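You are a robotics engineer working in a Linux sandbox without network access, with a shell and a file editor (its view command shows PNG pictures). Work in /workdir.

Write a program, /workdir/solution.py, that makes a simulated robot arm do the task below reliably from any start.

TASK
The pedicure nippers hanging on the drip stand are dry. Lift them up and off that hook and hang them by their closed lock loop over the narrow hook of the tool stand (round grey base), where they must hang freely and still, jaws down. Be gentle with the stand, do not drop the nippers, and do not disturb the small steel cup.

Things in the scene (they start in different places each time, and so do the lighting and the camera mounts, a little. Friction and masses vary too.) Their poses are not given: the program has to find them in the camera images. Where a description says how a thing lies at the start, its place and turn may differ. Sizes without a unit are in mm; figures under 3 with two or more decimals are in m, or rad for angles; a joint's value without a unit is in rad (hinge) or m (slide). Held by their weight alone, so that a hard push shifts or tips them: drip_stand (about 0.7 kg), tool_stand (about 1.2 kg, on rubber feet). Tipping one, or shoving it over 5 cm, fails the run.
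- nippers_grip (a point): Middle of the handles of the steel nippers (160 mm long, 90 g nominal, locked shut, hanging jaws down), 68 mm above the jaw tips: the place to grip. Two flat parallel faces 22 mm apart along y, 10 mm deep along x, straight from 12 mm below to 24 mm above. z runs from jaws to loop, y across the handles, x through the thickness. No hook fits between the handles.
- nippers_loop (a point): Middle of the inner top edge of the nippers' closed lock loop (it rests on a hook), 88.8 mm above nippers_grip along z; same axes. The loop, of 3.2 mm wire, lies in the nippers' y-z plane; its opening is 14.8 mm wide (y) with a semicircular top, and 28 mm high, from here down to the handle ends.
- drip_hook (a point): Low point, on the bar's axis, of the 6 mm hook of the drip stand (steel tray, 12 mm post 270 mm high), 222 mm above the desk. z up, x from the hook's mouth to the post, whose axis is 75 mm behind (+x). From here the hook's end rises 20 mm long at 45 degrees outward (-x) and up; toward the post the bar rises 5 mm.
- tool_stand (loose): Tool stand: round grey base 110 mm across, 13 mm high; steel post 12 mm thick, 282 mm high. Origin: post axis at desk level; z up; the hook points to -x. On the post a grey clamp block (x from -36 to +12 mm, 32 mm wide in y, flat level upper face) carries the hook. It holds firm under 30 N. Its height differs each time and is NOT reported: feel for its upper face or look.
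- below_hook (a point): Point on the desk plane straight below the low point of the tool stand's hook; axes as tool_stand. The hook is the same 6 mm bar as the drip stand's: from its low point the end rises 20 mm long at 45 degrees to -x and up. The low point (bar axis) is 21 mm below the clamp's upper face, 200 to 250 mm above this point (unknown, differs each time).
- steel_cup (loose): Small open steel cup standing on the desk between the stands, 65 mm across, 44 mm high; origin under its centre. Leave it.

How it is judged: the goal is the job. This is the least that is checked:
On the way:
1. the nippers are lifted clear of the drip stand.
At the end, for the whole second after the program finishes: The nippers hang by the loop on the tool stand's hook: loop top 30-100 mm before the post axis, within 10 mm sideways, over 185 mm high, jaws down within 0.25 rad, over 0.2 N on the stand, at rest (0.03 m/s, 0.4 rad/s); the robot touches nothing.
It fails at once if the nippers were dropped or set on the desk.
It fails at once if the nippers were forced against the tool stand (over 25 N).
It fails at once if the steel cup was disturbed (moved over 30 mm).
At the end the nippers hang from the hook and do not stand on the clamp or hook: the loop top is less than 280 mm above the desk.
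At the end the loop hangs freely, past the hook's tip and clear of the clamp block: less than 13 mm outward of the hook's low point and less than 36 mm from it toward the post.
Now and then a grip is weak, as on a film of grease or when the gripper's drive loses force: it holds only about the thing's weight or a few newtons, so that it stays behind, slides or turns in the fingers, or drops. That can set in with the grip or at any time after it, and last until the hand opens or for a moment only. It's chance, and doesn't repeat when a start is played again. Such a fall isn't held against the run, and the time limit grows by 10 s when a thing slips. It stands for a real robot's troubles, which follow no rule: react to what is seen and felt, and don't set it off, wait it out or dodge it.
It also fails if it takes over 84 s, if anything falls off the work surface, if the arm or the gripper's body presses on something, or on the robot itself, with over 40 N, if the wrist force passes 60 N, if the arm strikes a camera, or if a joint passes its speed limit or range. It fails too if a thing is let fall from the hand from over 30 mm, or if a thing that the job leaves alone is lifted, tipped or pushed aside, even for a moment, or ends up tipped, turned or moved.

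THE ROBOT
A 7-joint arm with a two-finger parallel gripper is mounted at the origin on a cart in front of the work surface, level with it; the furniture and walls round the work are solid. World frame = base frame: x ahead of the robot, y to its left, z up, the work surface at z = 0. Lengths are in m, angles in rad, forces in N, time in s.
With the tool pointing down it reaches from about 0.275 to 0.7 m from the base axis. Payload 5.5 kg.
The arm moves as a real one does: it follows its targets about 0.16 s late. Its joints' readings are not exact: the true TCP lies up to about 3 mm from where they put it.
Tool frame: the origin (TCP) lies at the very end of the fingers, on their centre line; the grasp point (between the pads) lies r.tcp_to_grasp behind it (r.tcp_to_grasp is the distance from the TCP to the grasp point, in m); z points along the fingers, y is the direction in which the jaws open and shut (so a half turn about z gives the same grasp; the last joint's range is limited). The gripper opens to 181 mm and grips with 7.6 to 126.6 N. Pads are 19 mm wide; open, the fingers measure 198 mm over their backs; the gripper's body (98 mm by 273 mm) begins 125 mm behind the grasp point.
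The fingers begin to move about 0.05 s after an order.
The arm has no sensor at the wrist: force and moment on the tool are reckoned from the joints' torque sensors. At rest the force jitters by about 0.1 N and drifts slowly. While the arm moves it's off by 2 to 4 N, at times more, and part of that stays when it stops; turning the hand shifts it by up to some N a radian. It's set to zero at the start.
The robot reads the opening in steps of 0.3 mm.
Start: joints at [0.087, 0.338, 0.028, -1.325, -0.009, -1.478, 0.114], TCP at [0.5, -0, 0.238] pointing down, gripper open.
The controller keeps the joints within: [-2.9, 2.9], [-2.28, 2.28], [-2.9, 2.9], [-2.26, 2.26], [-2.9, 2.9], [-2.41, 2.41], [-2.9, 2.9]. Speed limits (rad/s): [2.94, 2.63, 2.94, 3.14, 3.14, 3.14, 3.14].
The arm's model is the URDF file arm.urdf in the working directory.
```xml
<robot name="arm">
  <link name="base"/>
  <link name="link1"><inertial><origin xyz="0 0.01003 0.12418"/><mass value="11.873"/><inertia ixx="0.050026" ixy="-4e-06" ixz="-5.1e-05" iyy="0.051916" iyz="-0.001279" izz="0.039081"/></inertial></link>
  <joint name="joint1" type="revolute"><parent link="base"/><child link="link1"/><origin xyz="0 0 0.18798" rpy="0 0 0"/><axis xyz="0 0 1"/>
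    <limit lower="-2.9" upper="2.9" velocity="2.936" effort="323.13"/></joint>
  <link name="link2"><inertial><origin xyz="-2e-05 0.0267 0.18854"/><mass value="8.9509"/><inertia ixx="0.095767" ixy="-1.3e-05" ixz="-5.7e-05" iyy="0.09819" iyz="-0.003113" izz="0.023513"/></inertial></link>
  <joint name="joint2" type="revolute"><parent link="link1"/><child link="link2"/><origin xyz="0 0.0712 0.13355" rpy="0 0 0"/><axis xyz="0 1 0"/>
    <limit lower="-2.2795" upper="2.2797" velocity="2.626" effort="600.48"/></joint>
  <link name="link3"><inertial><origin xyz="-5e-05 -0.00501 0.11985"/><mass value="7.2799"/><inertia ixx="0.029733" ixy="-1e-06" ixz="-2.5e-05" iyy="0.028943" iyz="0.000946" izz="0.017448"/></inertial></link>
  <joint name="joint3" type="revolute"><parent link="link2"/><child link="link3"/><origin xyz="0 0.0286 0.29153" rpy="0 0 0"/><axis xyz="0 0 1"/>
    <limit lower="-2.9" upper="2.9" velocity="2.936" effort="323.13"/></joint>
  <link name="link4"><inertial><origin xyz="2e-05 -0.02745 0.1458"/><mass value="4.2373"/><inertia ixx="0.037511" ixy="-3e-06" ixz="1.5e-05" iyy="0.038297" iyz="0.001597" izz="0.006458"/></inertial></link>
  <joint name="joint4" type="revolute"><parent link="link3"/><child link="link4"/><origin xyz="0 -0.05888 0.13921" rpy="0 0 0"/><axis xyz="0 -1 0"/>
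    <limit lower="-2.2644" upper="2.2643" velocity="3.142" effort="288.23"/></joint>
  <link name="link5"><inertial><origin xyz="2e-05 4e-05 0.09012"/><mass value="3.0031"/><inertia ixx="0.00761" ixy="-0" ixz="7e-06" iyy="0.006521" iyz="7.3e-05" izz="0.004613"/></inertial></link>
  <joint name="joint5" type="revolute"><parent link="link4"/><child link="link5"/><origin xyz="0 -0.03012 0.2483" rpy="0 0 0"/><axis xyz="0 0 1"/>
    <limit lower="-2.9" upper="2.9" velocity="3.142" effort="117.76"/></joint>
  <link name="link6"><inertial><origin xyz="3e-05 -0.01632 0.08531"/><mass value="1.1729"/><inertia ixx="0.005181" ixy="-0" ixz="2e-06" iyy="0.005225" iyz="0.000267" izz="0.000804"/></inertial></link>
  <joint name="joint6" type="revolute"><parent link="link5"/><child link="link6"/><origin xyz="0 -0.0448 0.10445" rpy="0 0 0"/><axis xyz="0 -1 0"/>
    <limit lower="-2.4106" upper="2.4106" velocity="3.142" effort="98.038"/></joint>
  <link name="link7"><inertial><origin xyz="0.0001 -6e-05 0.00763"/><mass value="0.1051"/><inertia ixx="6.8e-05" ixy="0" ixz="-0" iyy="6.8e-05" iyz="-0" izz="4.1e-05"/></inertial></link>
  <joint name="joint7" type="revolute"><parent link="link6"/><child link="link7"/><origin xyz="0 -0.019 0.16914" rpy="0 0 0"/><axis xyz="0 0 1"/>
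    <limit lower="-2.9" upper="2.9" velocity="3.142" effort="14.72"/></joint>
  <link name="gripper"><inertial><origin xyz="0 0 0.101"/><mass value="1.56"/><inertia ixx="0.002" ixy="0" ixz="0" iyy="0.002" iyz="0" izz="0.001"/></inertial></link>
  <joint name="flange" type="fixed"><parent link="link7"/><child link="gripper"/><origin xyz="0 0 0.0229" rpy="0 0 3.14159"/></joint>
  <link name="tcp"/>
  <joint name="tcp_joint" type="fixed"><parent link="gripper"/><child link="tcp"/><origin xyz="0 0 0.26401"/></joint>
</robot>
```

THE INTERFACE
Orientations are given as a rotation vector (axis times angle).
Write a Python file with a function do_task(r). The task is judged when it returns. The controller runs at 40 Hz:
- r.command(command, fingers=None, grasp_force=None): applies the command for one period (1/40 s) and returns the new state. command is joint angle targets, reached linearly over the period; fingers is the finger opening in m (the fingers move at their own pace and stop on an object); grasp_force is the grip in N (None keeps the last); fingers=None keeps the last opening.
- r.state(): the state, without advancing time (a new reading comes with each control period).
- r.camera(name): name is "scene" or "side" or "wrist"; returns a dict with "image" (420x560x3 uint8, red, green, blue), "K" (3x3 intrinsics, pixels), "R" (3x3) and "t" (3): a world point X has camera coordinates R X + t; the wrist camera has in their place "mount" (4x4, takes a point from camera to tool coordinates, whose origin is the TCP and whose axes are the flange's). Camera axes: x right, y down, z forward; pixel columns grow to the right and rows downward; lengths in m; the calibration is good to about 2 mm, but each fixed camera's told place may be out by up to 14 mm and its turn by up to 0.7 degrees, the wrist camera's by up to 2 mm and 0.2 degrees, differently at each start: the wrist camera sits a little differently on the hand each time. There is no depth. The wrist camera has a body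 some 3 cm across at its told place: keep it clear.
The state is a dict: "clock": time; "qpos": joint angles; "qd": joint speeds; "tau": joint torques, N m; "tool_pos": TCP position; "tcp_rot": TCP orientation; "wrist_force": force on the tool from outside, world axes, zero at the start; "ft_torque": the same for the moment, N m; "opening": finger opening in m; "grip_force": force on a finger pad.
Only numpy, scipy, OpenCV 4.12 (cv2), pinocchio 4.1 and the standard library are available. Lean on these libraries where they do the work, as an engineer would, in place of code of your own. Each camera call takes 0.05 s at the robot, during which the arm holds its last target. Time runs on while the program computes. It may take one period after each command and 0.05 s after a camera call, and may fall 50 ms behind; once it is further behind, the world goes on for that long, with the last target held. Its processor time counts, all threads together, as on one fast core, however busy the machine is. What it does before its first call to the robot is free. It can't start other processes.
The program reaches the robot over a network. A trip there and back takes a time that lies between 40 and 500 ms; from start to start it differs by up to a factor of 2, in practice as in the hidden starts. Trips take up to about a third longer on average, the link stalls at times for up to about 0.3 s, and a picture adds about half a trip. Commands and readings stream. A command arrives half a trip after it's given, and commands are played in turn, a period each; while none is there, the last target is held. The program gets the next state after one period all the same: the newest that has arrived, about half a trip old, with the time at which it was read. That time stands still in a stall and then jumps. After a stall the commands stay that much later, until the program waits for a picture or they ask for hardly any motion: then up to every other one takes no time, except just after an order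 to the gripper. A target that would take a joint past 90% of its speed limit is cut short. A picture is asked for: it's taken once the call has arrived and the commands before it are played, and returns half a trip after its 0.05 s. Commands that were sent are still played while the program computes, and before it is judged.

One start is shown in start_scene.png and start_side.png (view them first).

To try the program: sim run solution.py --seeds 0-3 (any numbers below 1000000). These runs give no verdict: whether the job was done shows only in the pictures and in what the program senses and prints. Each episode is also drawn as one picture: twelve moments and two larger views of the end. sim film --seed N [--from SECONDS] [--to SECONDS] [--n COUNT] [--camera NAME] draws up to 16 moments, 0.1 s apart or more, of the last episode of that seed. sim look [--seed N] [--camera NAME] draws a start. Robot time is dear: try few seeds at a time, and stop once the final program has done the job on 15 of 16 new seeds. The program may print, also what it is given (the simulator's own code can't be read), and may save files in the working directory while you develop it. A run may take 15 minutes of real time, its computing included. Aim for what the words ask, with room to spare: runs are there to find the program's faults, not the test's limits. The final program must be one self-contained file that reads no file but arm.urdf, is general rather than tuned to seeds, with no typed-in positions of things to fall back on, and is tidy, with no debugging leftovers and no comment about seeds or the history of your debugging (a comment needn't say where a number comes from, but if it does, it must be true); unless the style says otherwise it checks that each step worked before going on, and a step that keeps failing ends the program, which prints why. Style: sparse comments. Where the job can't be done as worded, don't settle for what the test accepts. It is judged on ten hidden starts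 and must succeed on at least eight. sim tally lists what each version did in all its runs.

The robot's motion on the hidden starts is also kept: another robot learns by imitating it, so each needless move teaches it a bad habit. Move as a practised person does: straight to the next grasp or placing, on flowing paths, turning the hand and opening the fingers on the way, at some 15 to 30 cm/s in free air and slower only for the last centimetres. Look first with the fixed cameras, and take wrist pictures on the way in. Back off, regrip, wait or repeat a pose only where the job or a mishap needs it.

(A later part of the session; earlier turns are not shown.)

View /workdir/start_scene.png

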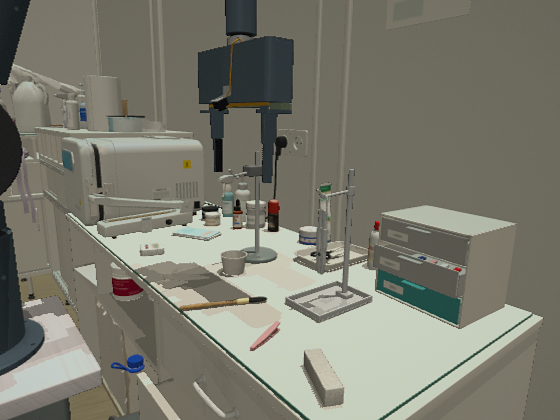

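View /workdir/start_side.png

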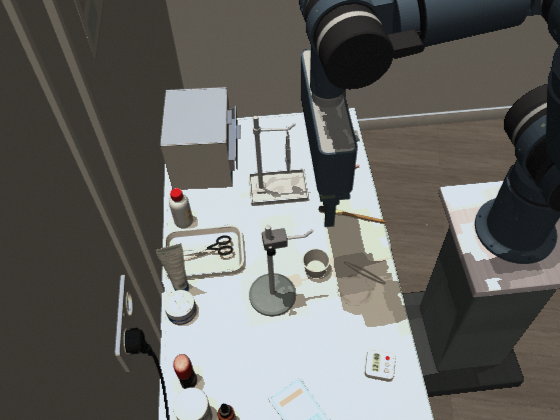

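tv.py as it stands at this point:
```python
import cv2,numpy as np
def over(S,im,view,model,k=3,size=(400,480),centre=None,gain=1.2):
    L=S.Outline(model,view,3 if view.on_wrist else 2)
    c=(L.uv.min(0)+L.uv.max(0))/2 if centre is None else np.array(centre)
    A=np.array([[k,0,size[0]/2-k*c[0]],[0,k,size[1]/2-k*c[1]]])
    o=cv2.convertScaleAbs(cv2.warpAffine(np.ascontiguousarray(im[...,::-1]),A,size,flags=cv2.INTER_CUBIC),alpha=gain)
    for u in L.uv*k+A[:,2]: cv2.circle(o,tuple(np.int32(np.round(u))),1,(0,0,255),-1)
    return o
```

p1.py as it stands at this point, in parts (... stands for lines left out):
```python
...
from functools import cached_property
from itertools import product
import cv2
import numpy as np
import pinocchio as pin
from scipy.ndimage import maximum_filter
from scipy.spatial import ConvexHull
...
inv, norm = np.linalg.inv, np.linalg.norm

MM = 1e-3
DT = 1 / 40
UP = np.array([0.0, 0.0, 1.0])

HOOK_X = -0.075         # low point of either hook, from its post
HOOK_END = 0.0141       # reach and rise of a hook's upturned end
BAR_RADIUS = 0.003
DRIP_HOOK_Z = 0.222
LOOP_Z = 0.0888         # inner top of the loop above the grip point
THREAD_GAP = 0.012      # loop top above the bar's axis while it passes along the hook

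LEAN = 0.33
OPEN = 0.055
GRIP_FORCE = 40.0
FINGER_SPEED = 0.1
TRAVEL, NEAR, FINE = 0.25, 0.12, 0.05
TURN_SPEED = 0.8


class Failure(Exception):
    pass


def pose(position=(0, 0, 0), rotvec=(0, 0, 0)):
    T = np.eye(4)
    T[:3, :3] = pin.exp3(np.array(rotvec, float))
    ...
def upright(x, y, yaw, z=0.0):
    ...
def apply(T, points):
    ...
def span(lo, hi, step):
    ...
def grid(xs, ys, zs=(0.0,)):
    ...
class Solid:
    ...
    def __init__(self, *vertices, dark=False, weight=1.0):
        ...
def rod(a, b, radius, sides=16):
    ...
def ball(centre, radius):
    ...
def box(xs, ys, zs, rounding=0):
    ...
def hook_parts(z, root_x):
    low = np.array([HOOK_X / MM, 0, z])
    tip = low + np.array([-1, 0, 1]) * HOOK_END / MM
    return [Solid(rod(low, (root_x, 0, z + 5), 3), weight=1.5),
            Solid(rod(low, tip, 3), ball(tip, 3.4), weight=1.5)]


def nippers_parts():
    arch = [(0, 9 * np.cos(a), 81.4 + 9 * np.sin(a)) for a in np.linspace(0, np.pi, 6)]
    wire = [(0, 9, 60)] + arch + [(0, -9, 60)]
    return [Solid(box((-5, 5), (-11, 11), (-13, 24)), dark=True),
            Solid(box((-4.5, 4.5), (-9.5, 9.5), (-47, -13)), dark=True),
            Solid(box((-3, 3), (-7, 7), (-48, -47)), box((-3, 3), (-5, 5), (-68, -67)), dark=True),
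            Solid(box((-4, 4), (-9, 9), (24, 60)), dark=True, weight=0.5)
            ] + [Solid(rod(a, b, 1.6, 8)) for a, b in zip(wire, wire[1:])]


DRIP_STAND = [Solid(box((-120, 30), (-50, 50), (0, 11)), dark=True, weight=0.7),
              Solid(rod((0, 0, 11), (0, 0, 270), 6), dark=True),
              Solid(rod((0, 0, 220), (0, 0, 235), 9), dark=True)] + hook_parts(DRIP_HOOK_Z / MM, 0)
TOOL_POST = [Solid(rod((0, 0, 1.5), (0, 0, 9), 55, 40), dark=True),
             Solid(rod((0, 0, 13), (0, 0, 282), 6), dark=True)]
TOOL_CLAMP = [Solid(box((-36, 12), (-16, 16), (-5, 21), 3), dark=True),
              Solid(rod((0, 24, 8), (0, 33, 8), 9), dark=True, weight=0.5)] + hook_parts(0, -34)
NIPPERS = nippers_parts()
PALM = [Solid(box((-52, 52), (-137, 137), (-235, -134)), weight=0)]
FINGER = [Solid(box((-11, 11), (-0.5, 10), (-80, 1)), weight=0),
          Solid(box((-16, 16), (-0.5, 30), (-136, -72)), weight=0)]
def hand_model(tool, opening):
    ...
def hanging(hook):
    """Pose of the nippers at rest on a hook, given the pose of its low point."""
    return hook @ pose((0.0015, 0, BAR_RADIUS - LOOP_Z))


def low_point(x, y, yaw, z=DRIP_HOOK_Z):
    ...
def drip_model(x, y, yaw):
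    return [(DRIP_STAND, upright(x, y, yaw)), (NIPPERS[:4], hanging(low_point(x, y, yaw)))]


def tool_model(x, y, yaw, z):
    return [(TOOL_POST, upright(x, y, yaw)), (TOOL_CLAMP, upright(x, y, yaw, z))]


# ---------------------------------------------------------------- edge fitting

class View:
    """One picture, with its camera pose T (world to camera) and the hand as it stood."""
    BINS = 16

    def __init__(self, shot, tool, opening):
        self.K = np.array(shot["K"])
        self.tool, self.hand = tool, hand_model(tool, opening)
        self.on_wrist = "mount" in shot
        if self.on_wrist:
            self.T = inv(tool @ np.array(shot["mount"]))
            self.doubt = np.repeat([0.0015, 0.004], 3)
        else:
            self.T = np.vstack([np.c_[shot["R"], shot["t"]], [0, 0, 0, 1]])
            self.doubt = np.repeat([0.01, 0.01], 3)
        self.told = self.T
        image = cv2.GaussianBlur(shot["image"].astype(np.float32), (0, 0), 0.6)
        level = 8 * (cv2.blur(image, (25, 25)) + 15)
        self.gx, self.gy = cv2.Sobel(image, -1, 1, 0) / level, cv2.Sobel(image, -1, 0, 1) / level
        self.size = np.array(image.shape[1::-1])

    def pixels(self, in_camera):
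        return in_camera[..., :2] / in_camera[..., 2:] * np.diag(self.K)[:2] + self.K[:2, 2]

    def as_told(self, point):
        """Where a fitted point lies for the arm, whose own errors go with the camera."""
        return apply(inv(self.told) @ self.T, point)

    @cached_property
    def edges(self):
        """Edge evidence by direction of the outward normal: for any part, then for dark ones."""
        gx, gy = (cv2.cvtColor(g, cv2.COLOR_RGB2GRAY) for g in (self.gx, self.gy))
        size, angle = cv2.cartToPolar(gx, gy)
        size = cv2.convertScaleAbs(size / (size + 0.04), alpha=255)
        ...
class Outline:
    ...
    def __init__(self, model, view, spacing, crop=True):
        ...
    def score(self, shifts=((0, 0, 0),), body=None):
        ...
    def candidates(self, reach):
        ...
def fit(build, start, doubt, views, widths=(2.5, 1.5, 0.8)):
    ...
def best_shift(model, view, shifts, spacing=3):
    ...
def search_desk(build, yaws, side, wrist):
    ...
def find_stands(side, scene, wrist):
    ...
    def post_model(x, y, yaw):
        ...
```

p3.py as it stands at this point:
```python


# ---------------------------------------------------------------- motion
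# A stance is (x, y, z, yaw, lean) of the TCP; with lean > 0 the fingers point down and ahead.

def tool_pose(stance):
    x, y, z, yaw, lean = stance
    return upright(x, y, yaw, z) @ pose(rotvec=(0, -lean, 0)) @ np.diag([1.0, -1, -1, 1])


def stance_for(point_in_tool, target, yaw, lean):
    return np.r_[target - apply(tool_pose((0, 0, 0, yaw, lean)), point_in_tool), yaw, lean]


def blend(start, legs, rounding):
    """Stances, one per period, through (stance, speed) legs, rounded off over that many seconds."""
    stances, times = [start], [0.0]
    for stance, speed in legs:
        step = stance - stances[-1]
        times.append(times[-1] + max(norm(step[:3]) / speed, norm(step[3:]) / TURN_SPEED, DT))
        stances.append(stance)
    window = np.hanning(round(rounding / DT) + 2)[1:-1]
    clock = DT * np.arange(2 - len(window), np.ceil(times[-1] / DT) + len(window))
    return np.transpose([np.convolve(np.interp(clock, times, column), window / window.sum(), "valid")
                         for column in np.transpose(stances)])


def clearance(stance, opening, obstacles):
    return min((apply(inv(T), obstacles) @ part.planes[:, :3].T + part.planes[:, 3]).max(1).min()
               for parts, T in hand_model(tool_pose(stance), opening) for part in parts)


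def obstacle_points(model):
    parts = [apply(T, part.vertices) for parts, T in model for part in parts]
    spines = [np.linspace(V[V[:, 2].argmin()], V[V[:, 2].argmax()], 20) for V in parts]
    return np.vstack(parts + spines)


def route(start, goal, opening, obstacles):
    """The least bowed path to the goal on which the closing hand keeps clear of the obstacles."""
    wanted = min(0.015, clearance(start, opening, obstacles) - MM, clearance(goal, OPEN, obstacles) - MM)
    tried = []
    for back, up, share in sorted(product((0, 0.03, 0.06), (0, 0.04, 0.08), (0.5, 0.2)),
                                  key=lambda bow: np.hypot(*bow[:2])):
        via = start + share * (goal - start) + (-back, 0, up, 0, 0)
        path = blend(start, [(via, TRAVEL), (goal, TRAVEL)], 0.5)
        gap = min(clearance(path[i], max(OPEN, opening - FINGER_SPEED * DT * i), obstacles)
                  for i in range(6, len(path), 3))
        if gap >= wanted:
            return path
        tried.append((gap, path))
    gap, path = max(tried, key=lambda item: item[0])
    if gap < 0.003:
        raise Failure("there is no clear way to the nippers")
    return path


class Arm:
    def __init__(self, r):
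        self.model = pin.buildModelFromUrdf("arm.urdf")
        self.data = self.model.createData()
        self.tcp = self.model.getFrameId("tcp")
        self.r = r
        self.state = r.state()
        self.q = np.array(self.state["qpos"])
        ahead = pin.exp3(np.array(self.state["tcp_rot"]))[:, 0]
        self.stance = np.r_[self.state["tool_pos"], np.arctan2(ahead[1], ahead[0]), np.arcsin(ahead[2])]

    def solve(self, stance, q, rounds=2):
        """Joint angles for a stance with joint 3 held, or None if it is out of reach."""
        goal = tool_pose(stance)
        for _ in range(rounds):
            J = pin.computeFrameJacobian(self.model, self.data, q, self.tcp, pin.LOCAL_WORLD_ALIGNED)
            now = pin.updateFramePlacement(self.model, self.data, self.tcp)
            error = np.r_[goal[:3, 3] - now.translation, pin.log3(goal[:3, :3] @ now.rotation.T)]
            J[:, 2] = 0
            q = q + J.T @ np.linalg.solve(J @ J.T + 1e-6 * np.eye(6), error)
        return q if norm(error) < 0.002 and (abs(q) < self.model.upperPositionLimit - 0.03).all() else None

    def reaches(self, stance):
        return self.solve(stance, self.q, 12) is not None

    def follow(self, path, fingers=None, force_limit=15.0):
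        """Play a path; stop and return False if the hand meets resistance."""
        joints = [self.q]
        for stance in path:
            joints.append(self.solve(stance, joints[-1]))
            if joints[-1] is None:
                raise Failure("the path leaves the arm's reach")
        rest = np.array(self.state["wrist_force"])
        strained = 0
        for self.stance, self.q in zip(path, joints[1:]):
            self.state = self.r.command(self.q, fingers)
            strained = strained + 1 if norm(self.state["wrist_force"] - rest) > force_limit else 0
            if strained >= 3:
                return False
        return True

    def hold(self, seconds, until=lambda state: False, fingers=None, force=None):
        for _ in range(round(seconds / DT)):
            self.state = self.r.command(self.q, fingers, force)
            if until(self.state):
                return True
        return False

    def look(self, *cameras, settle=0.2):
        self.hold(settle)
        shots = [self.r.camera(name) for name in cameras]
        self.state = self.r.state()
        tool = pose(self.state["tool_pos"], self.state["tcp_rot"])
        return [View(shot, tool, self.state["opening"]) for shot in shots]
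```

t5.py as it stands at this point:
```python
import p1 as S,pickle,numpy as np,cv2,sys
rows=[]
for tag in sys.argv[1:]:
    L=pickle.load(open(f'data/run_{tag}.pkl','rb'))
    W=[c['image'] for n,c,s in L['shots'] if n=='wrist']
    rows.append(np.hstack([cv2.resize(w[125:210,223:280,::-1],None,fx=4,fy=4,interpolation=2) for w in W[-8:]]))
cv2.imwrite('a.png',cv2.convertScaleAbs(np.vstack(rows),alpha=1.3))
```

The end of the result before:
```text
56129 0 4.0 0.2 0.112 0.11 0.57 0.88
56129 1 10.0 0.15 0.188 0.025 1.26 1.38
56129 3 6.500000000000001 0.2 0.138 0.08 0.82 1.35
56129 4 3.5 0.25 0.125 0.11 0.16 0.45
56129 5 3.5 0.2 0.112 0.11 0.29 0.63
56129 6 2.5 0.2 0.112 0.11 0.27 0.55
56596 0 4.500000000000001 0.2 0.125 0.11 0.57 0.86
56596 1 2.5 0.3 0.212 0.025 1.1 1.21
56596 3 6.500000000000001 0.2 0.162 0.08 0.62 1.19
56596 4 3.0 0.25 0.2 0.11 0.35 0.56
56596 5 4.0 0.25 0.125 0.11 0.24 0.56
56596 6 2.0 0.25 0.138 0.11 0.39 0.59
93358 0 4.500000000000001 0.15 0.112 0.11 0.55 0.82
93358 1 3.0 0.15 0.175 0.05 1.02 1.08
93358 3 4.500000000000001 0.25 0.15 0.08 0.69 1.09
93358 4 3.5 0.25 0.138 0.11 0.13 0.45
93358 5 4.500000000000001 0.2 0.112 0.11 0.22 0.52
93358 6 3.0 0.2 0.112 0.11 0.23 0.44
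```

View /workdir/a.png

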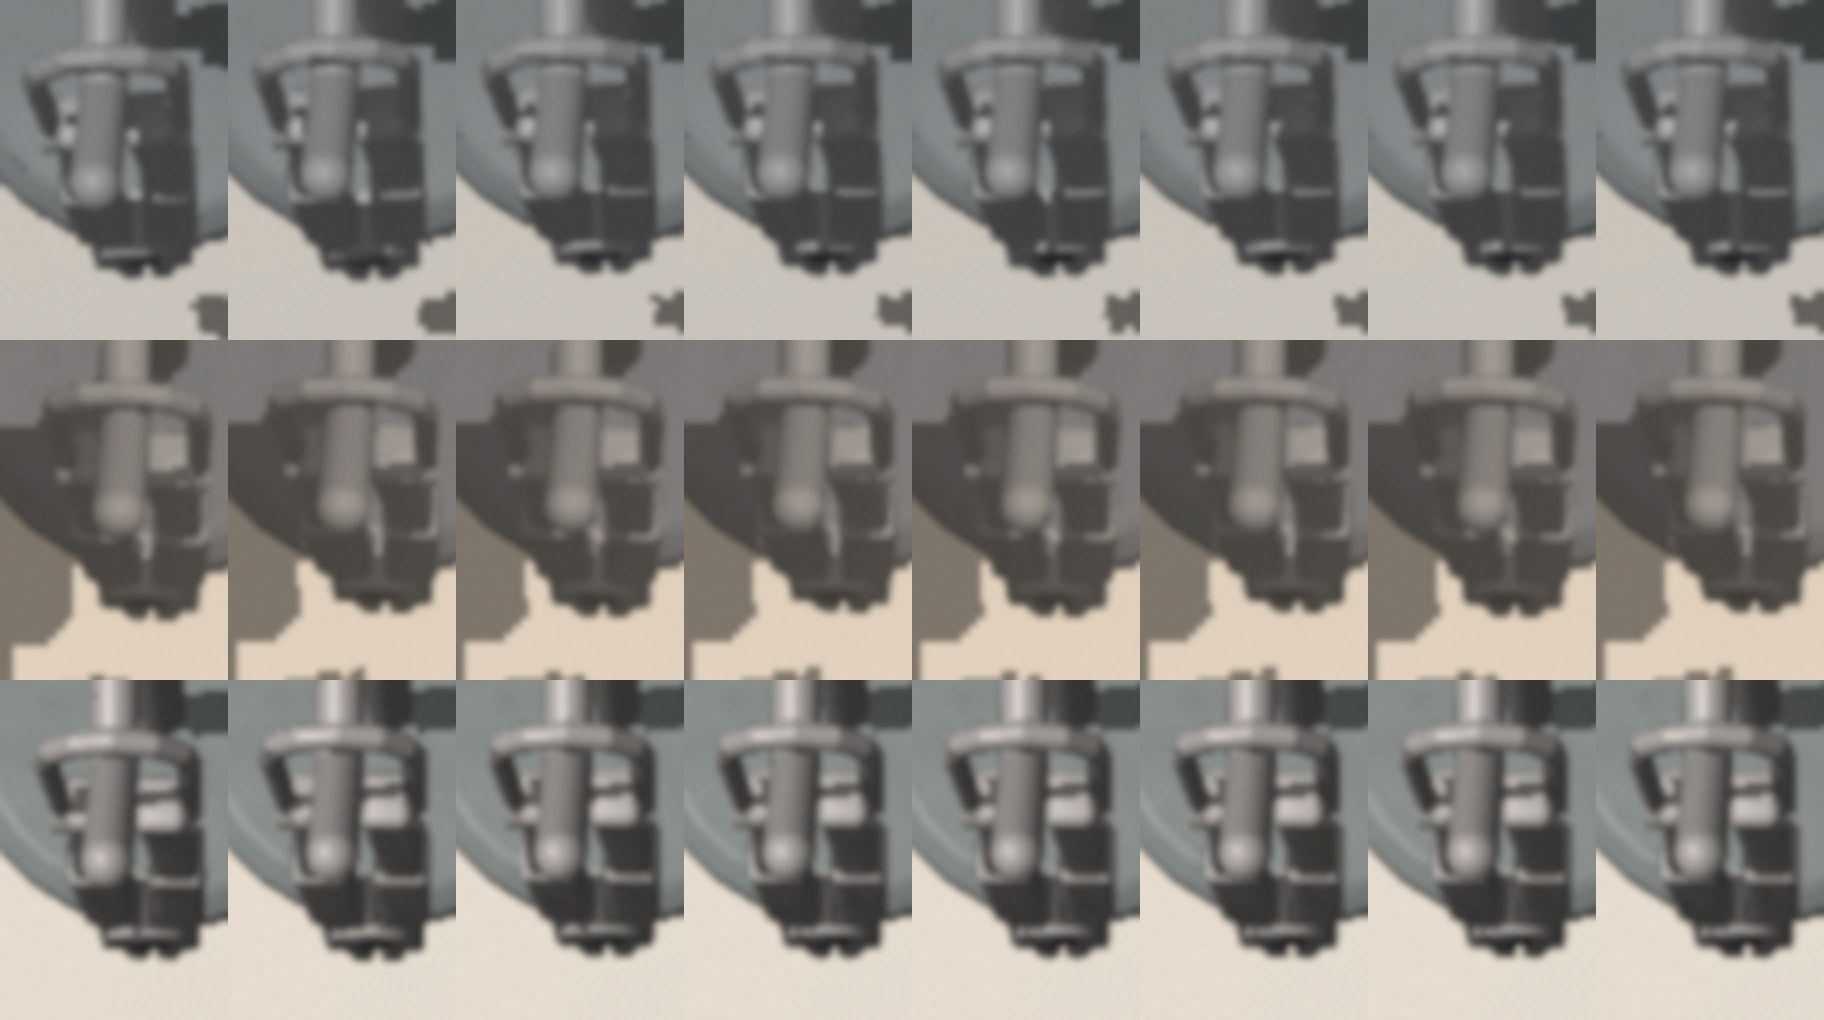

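```bash
cd /workdir; python3 - <<'E'
s=open('p1.py').read()
a=s.index("def nippers_parts");b=s.index("DRIP_STAND =")
s=s[:a]+'''def nippers_parts():
    """The origin is the inner top of the loop."""
    arch = [(0, 9 * np.cos(a), 9 * np.sin(a) - 7.4) for a in np.linspace(0, np.pi, 6)]
    wire = [(0, 9, -28)] + arch + [(0, -9, -28)]
    body = Solid(box((-5, 5), (-11, 11), (-101, -65)), box((-4, 4), (-9, 9), (-127, -126)),
                 box((-2.5, 2.5), (-4.5, 4.5), (-156, -155)), dark=True)
    handle_ends = Solid(box((-4, 4), (-9, 9), (-65, -28)), dark=True, weight=0.5)
    return [body, handle_ends] + [Solid(rod(a, b, 1.5, 8)) for a, b in zip(wire, wire[1:])]


'''+s[b:]
s=s.replace("BAR_RADIUS - LOOP_Z","BAR_RADIUS").replace("NIPPERS[:4]","NIPPERS[:2]")
s=s.replace('''    @cached_property''','''    def ignore_hand(self):
        """Let the hand's pixels count neither for nor against a match."""
        mask = np.zeros(self.size[::-1], np.uint8)
        for parts, T in self.hand:
            for part in parts:
                corners = self.pixels(apply(self.T @ T, part.vertices))
                cv2.fillConvexPoly(mask, cv2.convexHull(np.int32(corners.round())), 1)
        self.edges[:, mask > 0] = 64

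    @cached_property''')
s=s.replace("FINGER_SPEED = 0.1\n","FINGER_SPEED = 0.2\n").replace("TURN_SPEED = 0.8\n","""TURN_SPEED = 0.8
STICTION = np.array([4.0, 6.5, 0.0, 6.0, 3.3, 3.8, 2.5]) * 1e-3  # target lead that frees a joint
STICTION_FADE = 0.2     # time in which the controller takes that lead over
""")
s+='''

def measure(build, stand, expected, views):
    """Refit a stand and the nippers near it. Returns (stand, pose of the nippers or None).

    The nippers may have slid or swung from the expected pose, within the plane of the finger pads.
    """
    scene, wrist = views
    nearby = grid(span(-0.008, 0.008, MM), span(-0.008, 0.008, MM))
    wrist.T = wrist.T @ pose(best_shift(build(*stand), wrist, nearby, 5)[1])
    scene.ignore_hand()
    expected = inv(wrist.T) @ wrist.told @ expected

    def search(pitch, reach):
        T = expected @ pose(-LOOP_Z * UP, (0, pitch, 0)) @ pose(LOOP_Z * UP)
        shifts = grid(span(-reach, reach, MM), span(-0.002, 0.002, MM), span(-0.08, 0.02, 0.002))
        shifts = shifts @ T[:3, :3].T
        scores = np.array([Outline([(NIPPERS, T)], view, 3, crop=False).score(shifts) for view in views])
        k = scores.sum(0).argmax()
        return scores[:, k], pose(shifts[k]) @ T

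    scores, rough = search(0.0, 0.005)
    DBG.append((scores, (inv(expected) @ rough)[:3, 3]))
    if (scores < CLEAR_MATCH).any():
        scores, rough = max((search(pitch, 0.008) for pitch in span(-0.6, 0.6, 0.06)),
                            key=lambda found: found[0].sum())
        DBG.append((scores, (inv(expected) @ rough)[:3, 3]))
    if (scores < WEAK_MATCH).any():
        return stand, None

    def nippers(x):
        return rough @ pose(x[:3], (*x[3:5], 0))

    doubt = [0.002] * 3 + [0.02, 0.03] + [0.002, 0.002, 0.01, 0.0005][:len(stand)]
    x = fit(lambda x: [(NIPPERS, nippers(x))] + build(*x[5:]), np.r_[np.zeros(5), stand], doubt, views,
            widths=(1.5, 0.8))
    return x[5:], nippers(x)
DBG=[];CLEAR_MATCH=WEAK_MATCH=0
'''
open('p1.py','w').write(s)
s=open('p3.py').read()
s=s.replace('''        ahead = pin''','''        self.heading, self.absorbed = np.zeros(7), np.zeros(7)
        ahead = pin''')
s=s.replace('''    def follow(''','''    def send(self, q, fingers=None, force=None):
        """One period. A joint that reverses is led a little, or its friction would bend the path."""
        step = q - self.q
        self.heading += (np.sign(step) - self.heading) * (1 - np.exp(-abs(step) / 3e-4))
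        lead = STICTION * self.heading - self.absorbed
        self.absorbed += lead * DT / STICTION_FADE
        self.q = q
        self.state = self.r.command(q + lead, fingers, force)

    def follow(''')
s=s.replace('''self.stance, self.q in zip(path, joints[1:]):
            self.state = self.r.command(self.q, fingers)''','''self.stance, q in zip(path, joints[1:]):
            self.send(q, fingers)''').replace("self.state = self.r.command(self.q, fingers, force)","self.send(self.q, fingers, force)")
s=s.replace('''        self.hold(settle)
''','''        self.hold(settle)
        self.absorbed = STICTION * self.heading
        self.send(self.q)
''')
open('p3.py','w').write(s)
E
cat > t6.py <<'E'
import p1 as S,pickle,numpy as np,cv2,time,pinocchio as pin
from tv import over
np.set_printoptions(precision=2,suppress=True,linewidth=190)
rows=[]
for tag in ('56129','56596','93358'):
    sh=pickle.load(open(f'data/run_{tag}.pkl','rb'))['shots']
    mk=lambda i:S.View(sh[i][1],S.pose(sh[i][2]['tool_pos'],sh[i][2]['tcp_rot']),sh[i][2]['opening'])
    V=[mk(i) for i in range(3)];a,b=S.find_stands(*V);row=[]
    for i in (4,6,8,10,12,14,16,-12):
      for S.CLEAR_MATCH in (0,1):
        w,sc=mk(abs(i)),mk(abs(i)+1);sc.T=V[1].T;sc.doubt=sc.doubt/10
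        N=S.hanging(S.low_point(*b)) if i>=12 else w.tool@S.pose((0,0,-.0115))@np.diag([1,-1,-1,1])@S.pose(rotvec=(0,.33,0))@S.pose(S.UP*S.LOOP_Z)
        bu,st=(S.drip_model,a) if 0<i<8 else (S.tool_model,b)
        t=time.process_time();st2,T=S.measure(bu,st,N,[sc,w]);t=time.process_time()-t
        rel=S.inv(S.low_point(*st2))@T
        print(i,S.DBG[-1][0],S.DBG[-1][1]*1e3,'vs exp',(S.inv(N)@T)[:3,3]*1e3,'rel',rel[:3,3]*1e3,pin.log3(rel[:3,:3]),(st2-st)*1e3,round(t,2))
        if i in(6,8,10) and not S.CLEAR_MATCH:
          m=[(S.NIPPERS,T)]+bu(*st2)
          row+=[over(S,sh[i][1]['image'],w,m,4,(330,620),(243,215),1.3),over(S,sh[i+1][1]['image'],sc,m,6,(270,620),sc.pixels(S.apply(sc.T@T,(0.02,0,-.08))),1)]
    rows.append(np.hstack(row))
cv2.imwrite('b.png',np.vstack(rows))
E
OMP_NUM_THREADS=1 python3 t6.py
```

View /workdir/b.png

```text
4 [0.3  0.38] [-3. -2.  0.] vs exp [-2.53 -1.17  1.37] rel [-3.11 -2.55  3.98] [ 0.   -0.02  0.  ] [ 1.46  0.11 -4.66] 0.05
4 [0.3  0.38] [-3. -2.  0.] vs exp [-2.53 -1.17  1.37] rel [-3.11 -2.55  3.98] [ 0.   -0.02  0.  ] [ 1.46  0.11 -4.66] 0.25
6 [0.28 0.43] [-0.  2. -2.] vs exp [ 1.57  2.87 -0.52] rel [-6.27  2.15 20.45] [ 0.01 -0.01  0.  ] [ 2.11  0.39 -2.51] 0.03
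6 [0.28 0.43] [-0.  2. -2.] vs exp [ 1.57  2.87 -0.52] rel [-6.27  2.15 20.45] [ 0.01 -0.01  0.  ] [ 2.11  0.39 -2.51] 0.26
8 [0.32 0.51] [0. 1. 6.] vs exp [0.24 2.31 4.58] rel [-41.38   4.31  35.24] [-0.01  0.01  0.  ] [ 0.7   0.43  0.95 -0.19] 0.04
8 [0.32 0.51] [0. 1. 6.] vs exp [0.24 2.31 4.58] rel [-41.38   4.31  35.24] [-0.01  0.01  0.  ] [ 0.7   0.43  0.95 -0.19] 0.28
10 [0.25 0.46] [-0.  2.  4.] vs exp [3.18 3.26 2.98] rel [6.7  0.37 8.67] [-0.    0.01 -0.  ] [ 1.18  0.56  4.46 -0.13] 0.04
10 [0.25 0.46] [-0.  2.  4.] vs exp [3.18 3.26 2.98] rel [6.7  0.37 8.67] [-0.    0.01 -0.  ] [ 1.18  0.56  4.46 -0.13] 0.25
12 [0.33 0.51] [ 0. -1.  0.] vs exp [1.69 0.09 0.5 ] rel [ 2.45 -0.84  3.55] [ 0.   -0.01  0.01] [  0.73   0.19 -10.96  -0.04] 0.04
12 [0.33 0.51] [ 0. -1.  0.] vs exp [1.69 0.09 0.5 ] rel [ 2.45 -0.84  3.55] [ 0.   -0.01  0.01] [  0.73   0.19 -10.96  -0.04] 0.27
14 [0.32 0.54] [-0. -2.  0.] vs exp [ 1.43 -0.06 -0.  ] rel [ 2.59 -0.64  2.99] [0.   0.   0.01] [ 0.35 -0.06 -9.2   0.01] 0.04
14 [0.32 0.54] [-0. -2.  0.] vs exp [ 1.43 -0.06 -0.  ] rel [ 2.59 -0.64  2.99] [0.   0.   0.01] [ 0.35 -0.06 -9.2   0.01] 0.26
16 [0.29 0.53] [ 1. -2.  0.] vs exp [ 1.49 -0.07  0.32] rel [ 2.48 -0.79  3.42] [-0.   -0.01  0.01] [  0.51  -0.03 -10.88  -0.1 ] 0.04
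16 [0.29 0.53] [ 1. -2.  0.] vs exp [ 1.49 -0.07  0.32] rel [ 2.48 -0.79  3.42] [-0.   -0.01  0.01] [  0.51  -0.03 -10.88  -0.1 ] 0.25
-12 [0.15 0.09] [-3.  0. 18.] vs exp [-0.71  2.96 21.5 ] rel [-49.09  -0.22  61.83] [ 0.01 -0.02  0.01] [ 0.7  -0.14 -8.   -0.07] 0.04
-12 [0.17 0.21] [33.63  0.   14.98] vs exp [34.91  2.12 17.85] rel [-13.73  -1.09  58.12] [-0.03  0.18  0.01] [ 0.94  0.17 -8.59  0.04] 0.3
4 [0.21 0.47] [ -3.   0. -16.] vs exp [  0.18   1.92 -13.04] rel [  0.76   2.12 -10.37] [ 0.02 -0.02  0.01] [ 0.42 -0.33 -3.91] 0.03
4 [0.27 0.43] [-0.54  0.    2.2 ] vs exp [2.11 0.41 2.82] rel [2.55 0.28 5.49] [-0.    0.05  0.01] [ 0.54  0.02 -3.91] 0.28
6 [0.2  0.48] [ -3.   0. -18.] vs exp [  0.38   0.15 -18.14] rel [-6.35 -0.24  2.38] [-0. -0.  0.] [ 0.79 -0.17 -0.77] 0.04
6 [0.27 0.43] [-0.3  -0.    6.19] vs exp [ 2.41 -0.59  3.21] rel [-4.67 -1.18 23.74] [-0.02  0.07  0.01] [ 1.04  0.12 -0.86] 0.29
8 [0.26 0.49] [-1.  0.  8.] vs exp [-0.12  0.6   6.4 ] rel [-41.47  -1.63  36.76] [-0.    0.01 -0.01] [ 0.32  0.46  5.2  -0.06] 0.04
8 [0.26 0.49] [-1.  0.  8.] vs exp [-0.12  0.6   6.4 ] rel [-41.47  -1.63  36.76] [-0.    0.01 -0.01] [ 0.32  0.46  5.2  -0.06] 0.26
10 [0.23 0.48] [ -3.   0. -12.] vs exp [  0.15   1.87 -11.15] rel [ 1.47  3.51 -6.19] [0.01 0.   0.  ] [ 0.75 -0.41  2.9   0.18] 0.04
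10 [0.31 0.43] [-0.54  0.    2.2 ] vs exp [3.19 1.24 2.27] rel [4.59 2.72 7.23] [-0.    0.04  0.  ] [ 0.65 -0.25  2.98  0.19] 0.27
12 [0.24 0.43] [ -1.  -1. -10.] vs exp [ 1.7   0.55 -9.28] rel [ 1.81 -0.1  -5.94] [ 0.01 -0.01 -0.  ] [ 1.42  0.9   4.02 -0.34] 0.04
12 [0.24 0.43] [ -1.  -1. -10.] vs exp [ 1.7   0.55 -9.28] rel [ 1.81 -0.1  -5.94] [ 0.01 -0.01 -0.  ] [ 1.42  0.9   4.02 -0.34] 0.25
14 [0.26 0.42] [-2. -2. -4.] vs exp [-0.22 -0.56 -3.5 ] rel [ 0.18 -0.36 -0.27] [ 0.   -0.02 -0.  ] [ 1.1   0.09  4.27 -0.24] 0.03
14 [0.26 0.42] [-2. -2. -4.] vs exp [-0.22 -0.56 -3.5 ] rel [ 0.18 -0.36 -0.27] [ 0.   -0.02 -0.  ] [ 1.1   0.09  4.27 -0.24] 0.23
16 [0.25 0.44] [  2.   0. -18.] vs exp [  3.95   0.23 -16.25] rel [  3.93  -0.08 -12.95] [ 0.01 -0.   -0.  ] [ 1.53  0.49  3.11 -0.3 ] 0.03
16 [0.25 0.44] [  2.   0. -18.] vs exp [  3.95   0.23 -16.25] rel [  3.93  -0.08 -12.95] [ 0.01 -0.   -0.  ] [ 1.53  0.49  3.11 -0.3 ] 0.23
-12 [0.19 0.16] [ 2.  2. 12.] vs exp [ 5.64  3.74 12.08] rel [-45.21   3.38  52.67] [-0.   -0.01  0.  ] [ 0.96  0.62  3.14 -0.29] 0.03
-12 [0.2 0.2] [-20.97   2.    18.26] vs exp [-20.13   5.4   19.51] rel [-71.5    5.32  60.1 ] [ 0.01 -0.09  0.01] [ 1.46  0.15  2.72 -0.31] 0.26
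4 [0.32 0.49] [-1.  2. -4.] vs exp [-0.    1.85 -3.26] rel [ 1.3  -0.53 -0.58] [ 0.   -0.01  0.01] [  1.86   0.87 -14.17] 0.03
4 [0.32 0.49] [-1.  2. -4.] vs exp [-0.    1.85 -3.26] rel [ 1.3  -0.53 -0.58] [ 0.   -0.01  0.01] [  1.86   0.87 -14.17] 0.25
6 [0.28 0.49] [-1.  2.  4.] vs exp [1.7  1.27 3.46] rel [-4.42 -0.96 23.34] [-0.    0.01  0.02] [  1.68   0.99 -14.49] 0.03
6 [0.28 0.49] [-1.  2.  4.] vs exp [1.7  1.27 3.46] rel [-4.42 -0.96 23.34] [-0.    0.01  0.02] [  1.68   0.99 -14.49] 0.25
8 [0.3 0.5] [-1.  1.  4.] vs exp [-1.96  2.45  3.42] rel [-43.49   4.33  33.88] [-0. -0. -0.] [ 0.28  0.52  6.74 -0.3 ] 0.04
8 [0.3 0.5] [-1.  1.  4.] vs exp [-1.96  2.45  3.42] rel [-43.49   4.33  33.88] [-0. -0. -0.] [ 0.28  0.52  6.74 -0.3 ] 0.25
10 [0.33 0.48] [-1.  2.  0.] vs exp [-0.47  3.49  0.36] rel [5.05 2.14 5.79] [ 0. -0. -0.] [ 0.32  0.04  9.77 -0.36] 0.03
10 [0.33 0.48] [-1.  2.  0.] vs exp [-0.47  3.49  0.36] rel [5.05 2.14 5.79] [ 0. -0. -0.] [ 0.32  0.04  9.77 -0.36] 0.25
12 [0.43 0.5 ] [-0. -2.  0.] vs exp [ 0.21 -0.57 -0.22] rel [ 1.69 -1.07  3.17] [ 0.   -0.01  0.  ] [ 0.05  0.18 -4.28 -0.39] 0.03
12 [0.43 0.5 ] [-0. -2.  0.] vs exp [ 0.21 -0.57 -0.22] rel [ 1.69 -1.07  3.17] [ 0.   -0.01  0.  ] [ 0.05  0.18 -4.28 -0.39] 0.22
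14 [0.41 0.56] [-0. -2.  4.] vs exp [ 0.27 -0.51  0.93] rel [ 1.59 -0.81  4.25] [ 0.01 -0.   -0.  ] [ 0.25  0.48  2.95 -0.32] 0.03
14 [0.41 0.56] [-0. -2.  4.] vs exp [ 0.27 -0.51  0.93] rel [ 1.59 -0.81  4.25] [ 0.01 -0.   -0.  ] [ 0.25  0.48  2.95 -0.32] 0.24
16 [0.4  0.56] [ 3. -2. -8.] vs exp [ 1.69 -0.26 -4.2 ] rel [ 2.84 -0.56 -0.67] [ 0. -0.  0.] [ 0.39  0.21 -0.56 -0.53] 0.04
16 [0.4  0.56] [ 3. -2. -8.] vs exp [ 1.69 -0.26 -4.2 ] rel [ 2.84 -0.56 -0.67] [ 0. -0.  0.] [ 0.39  0.21 -0.56 -0.53] 0.25
-12 [0.19 0.15] [-5.  1. 20.] vs exp [-2.91  2.68 22.7 ] rel [-49.    -0.04  63.32] [ 0.01 -0.03  0.01] [-0.25  0.23 -2.3  -0.44] 0.04
-12 [0.27 0.2 ] [27.35 -1.   16.81] vs exp [26.12  0.65 21.35] rel [-20.5   -2.14  62.08] [0.01 0.17 0.01] [ 0.29  0.09 -6.76 -0.54] 0.27
```

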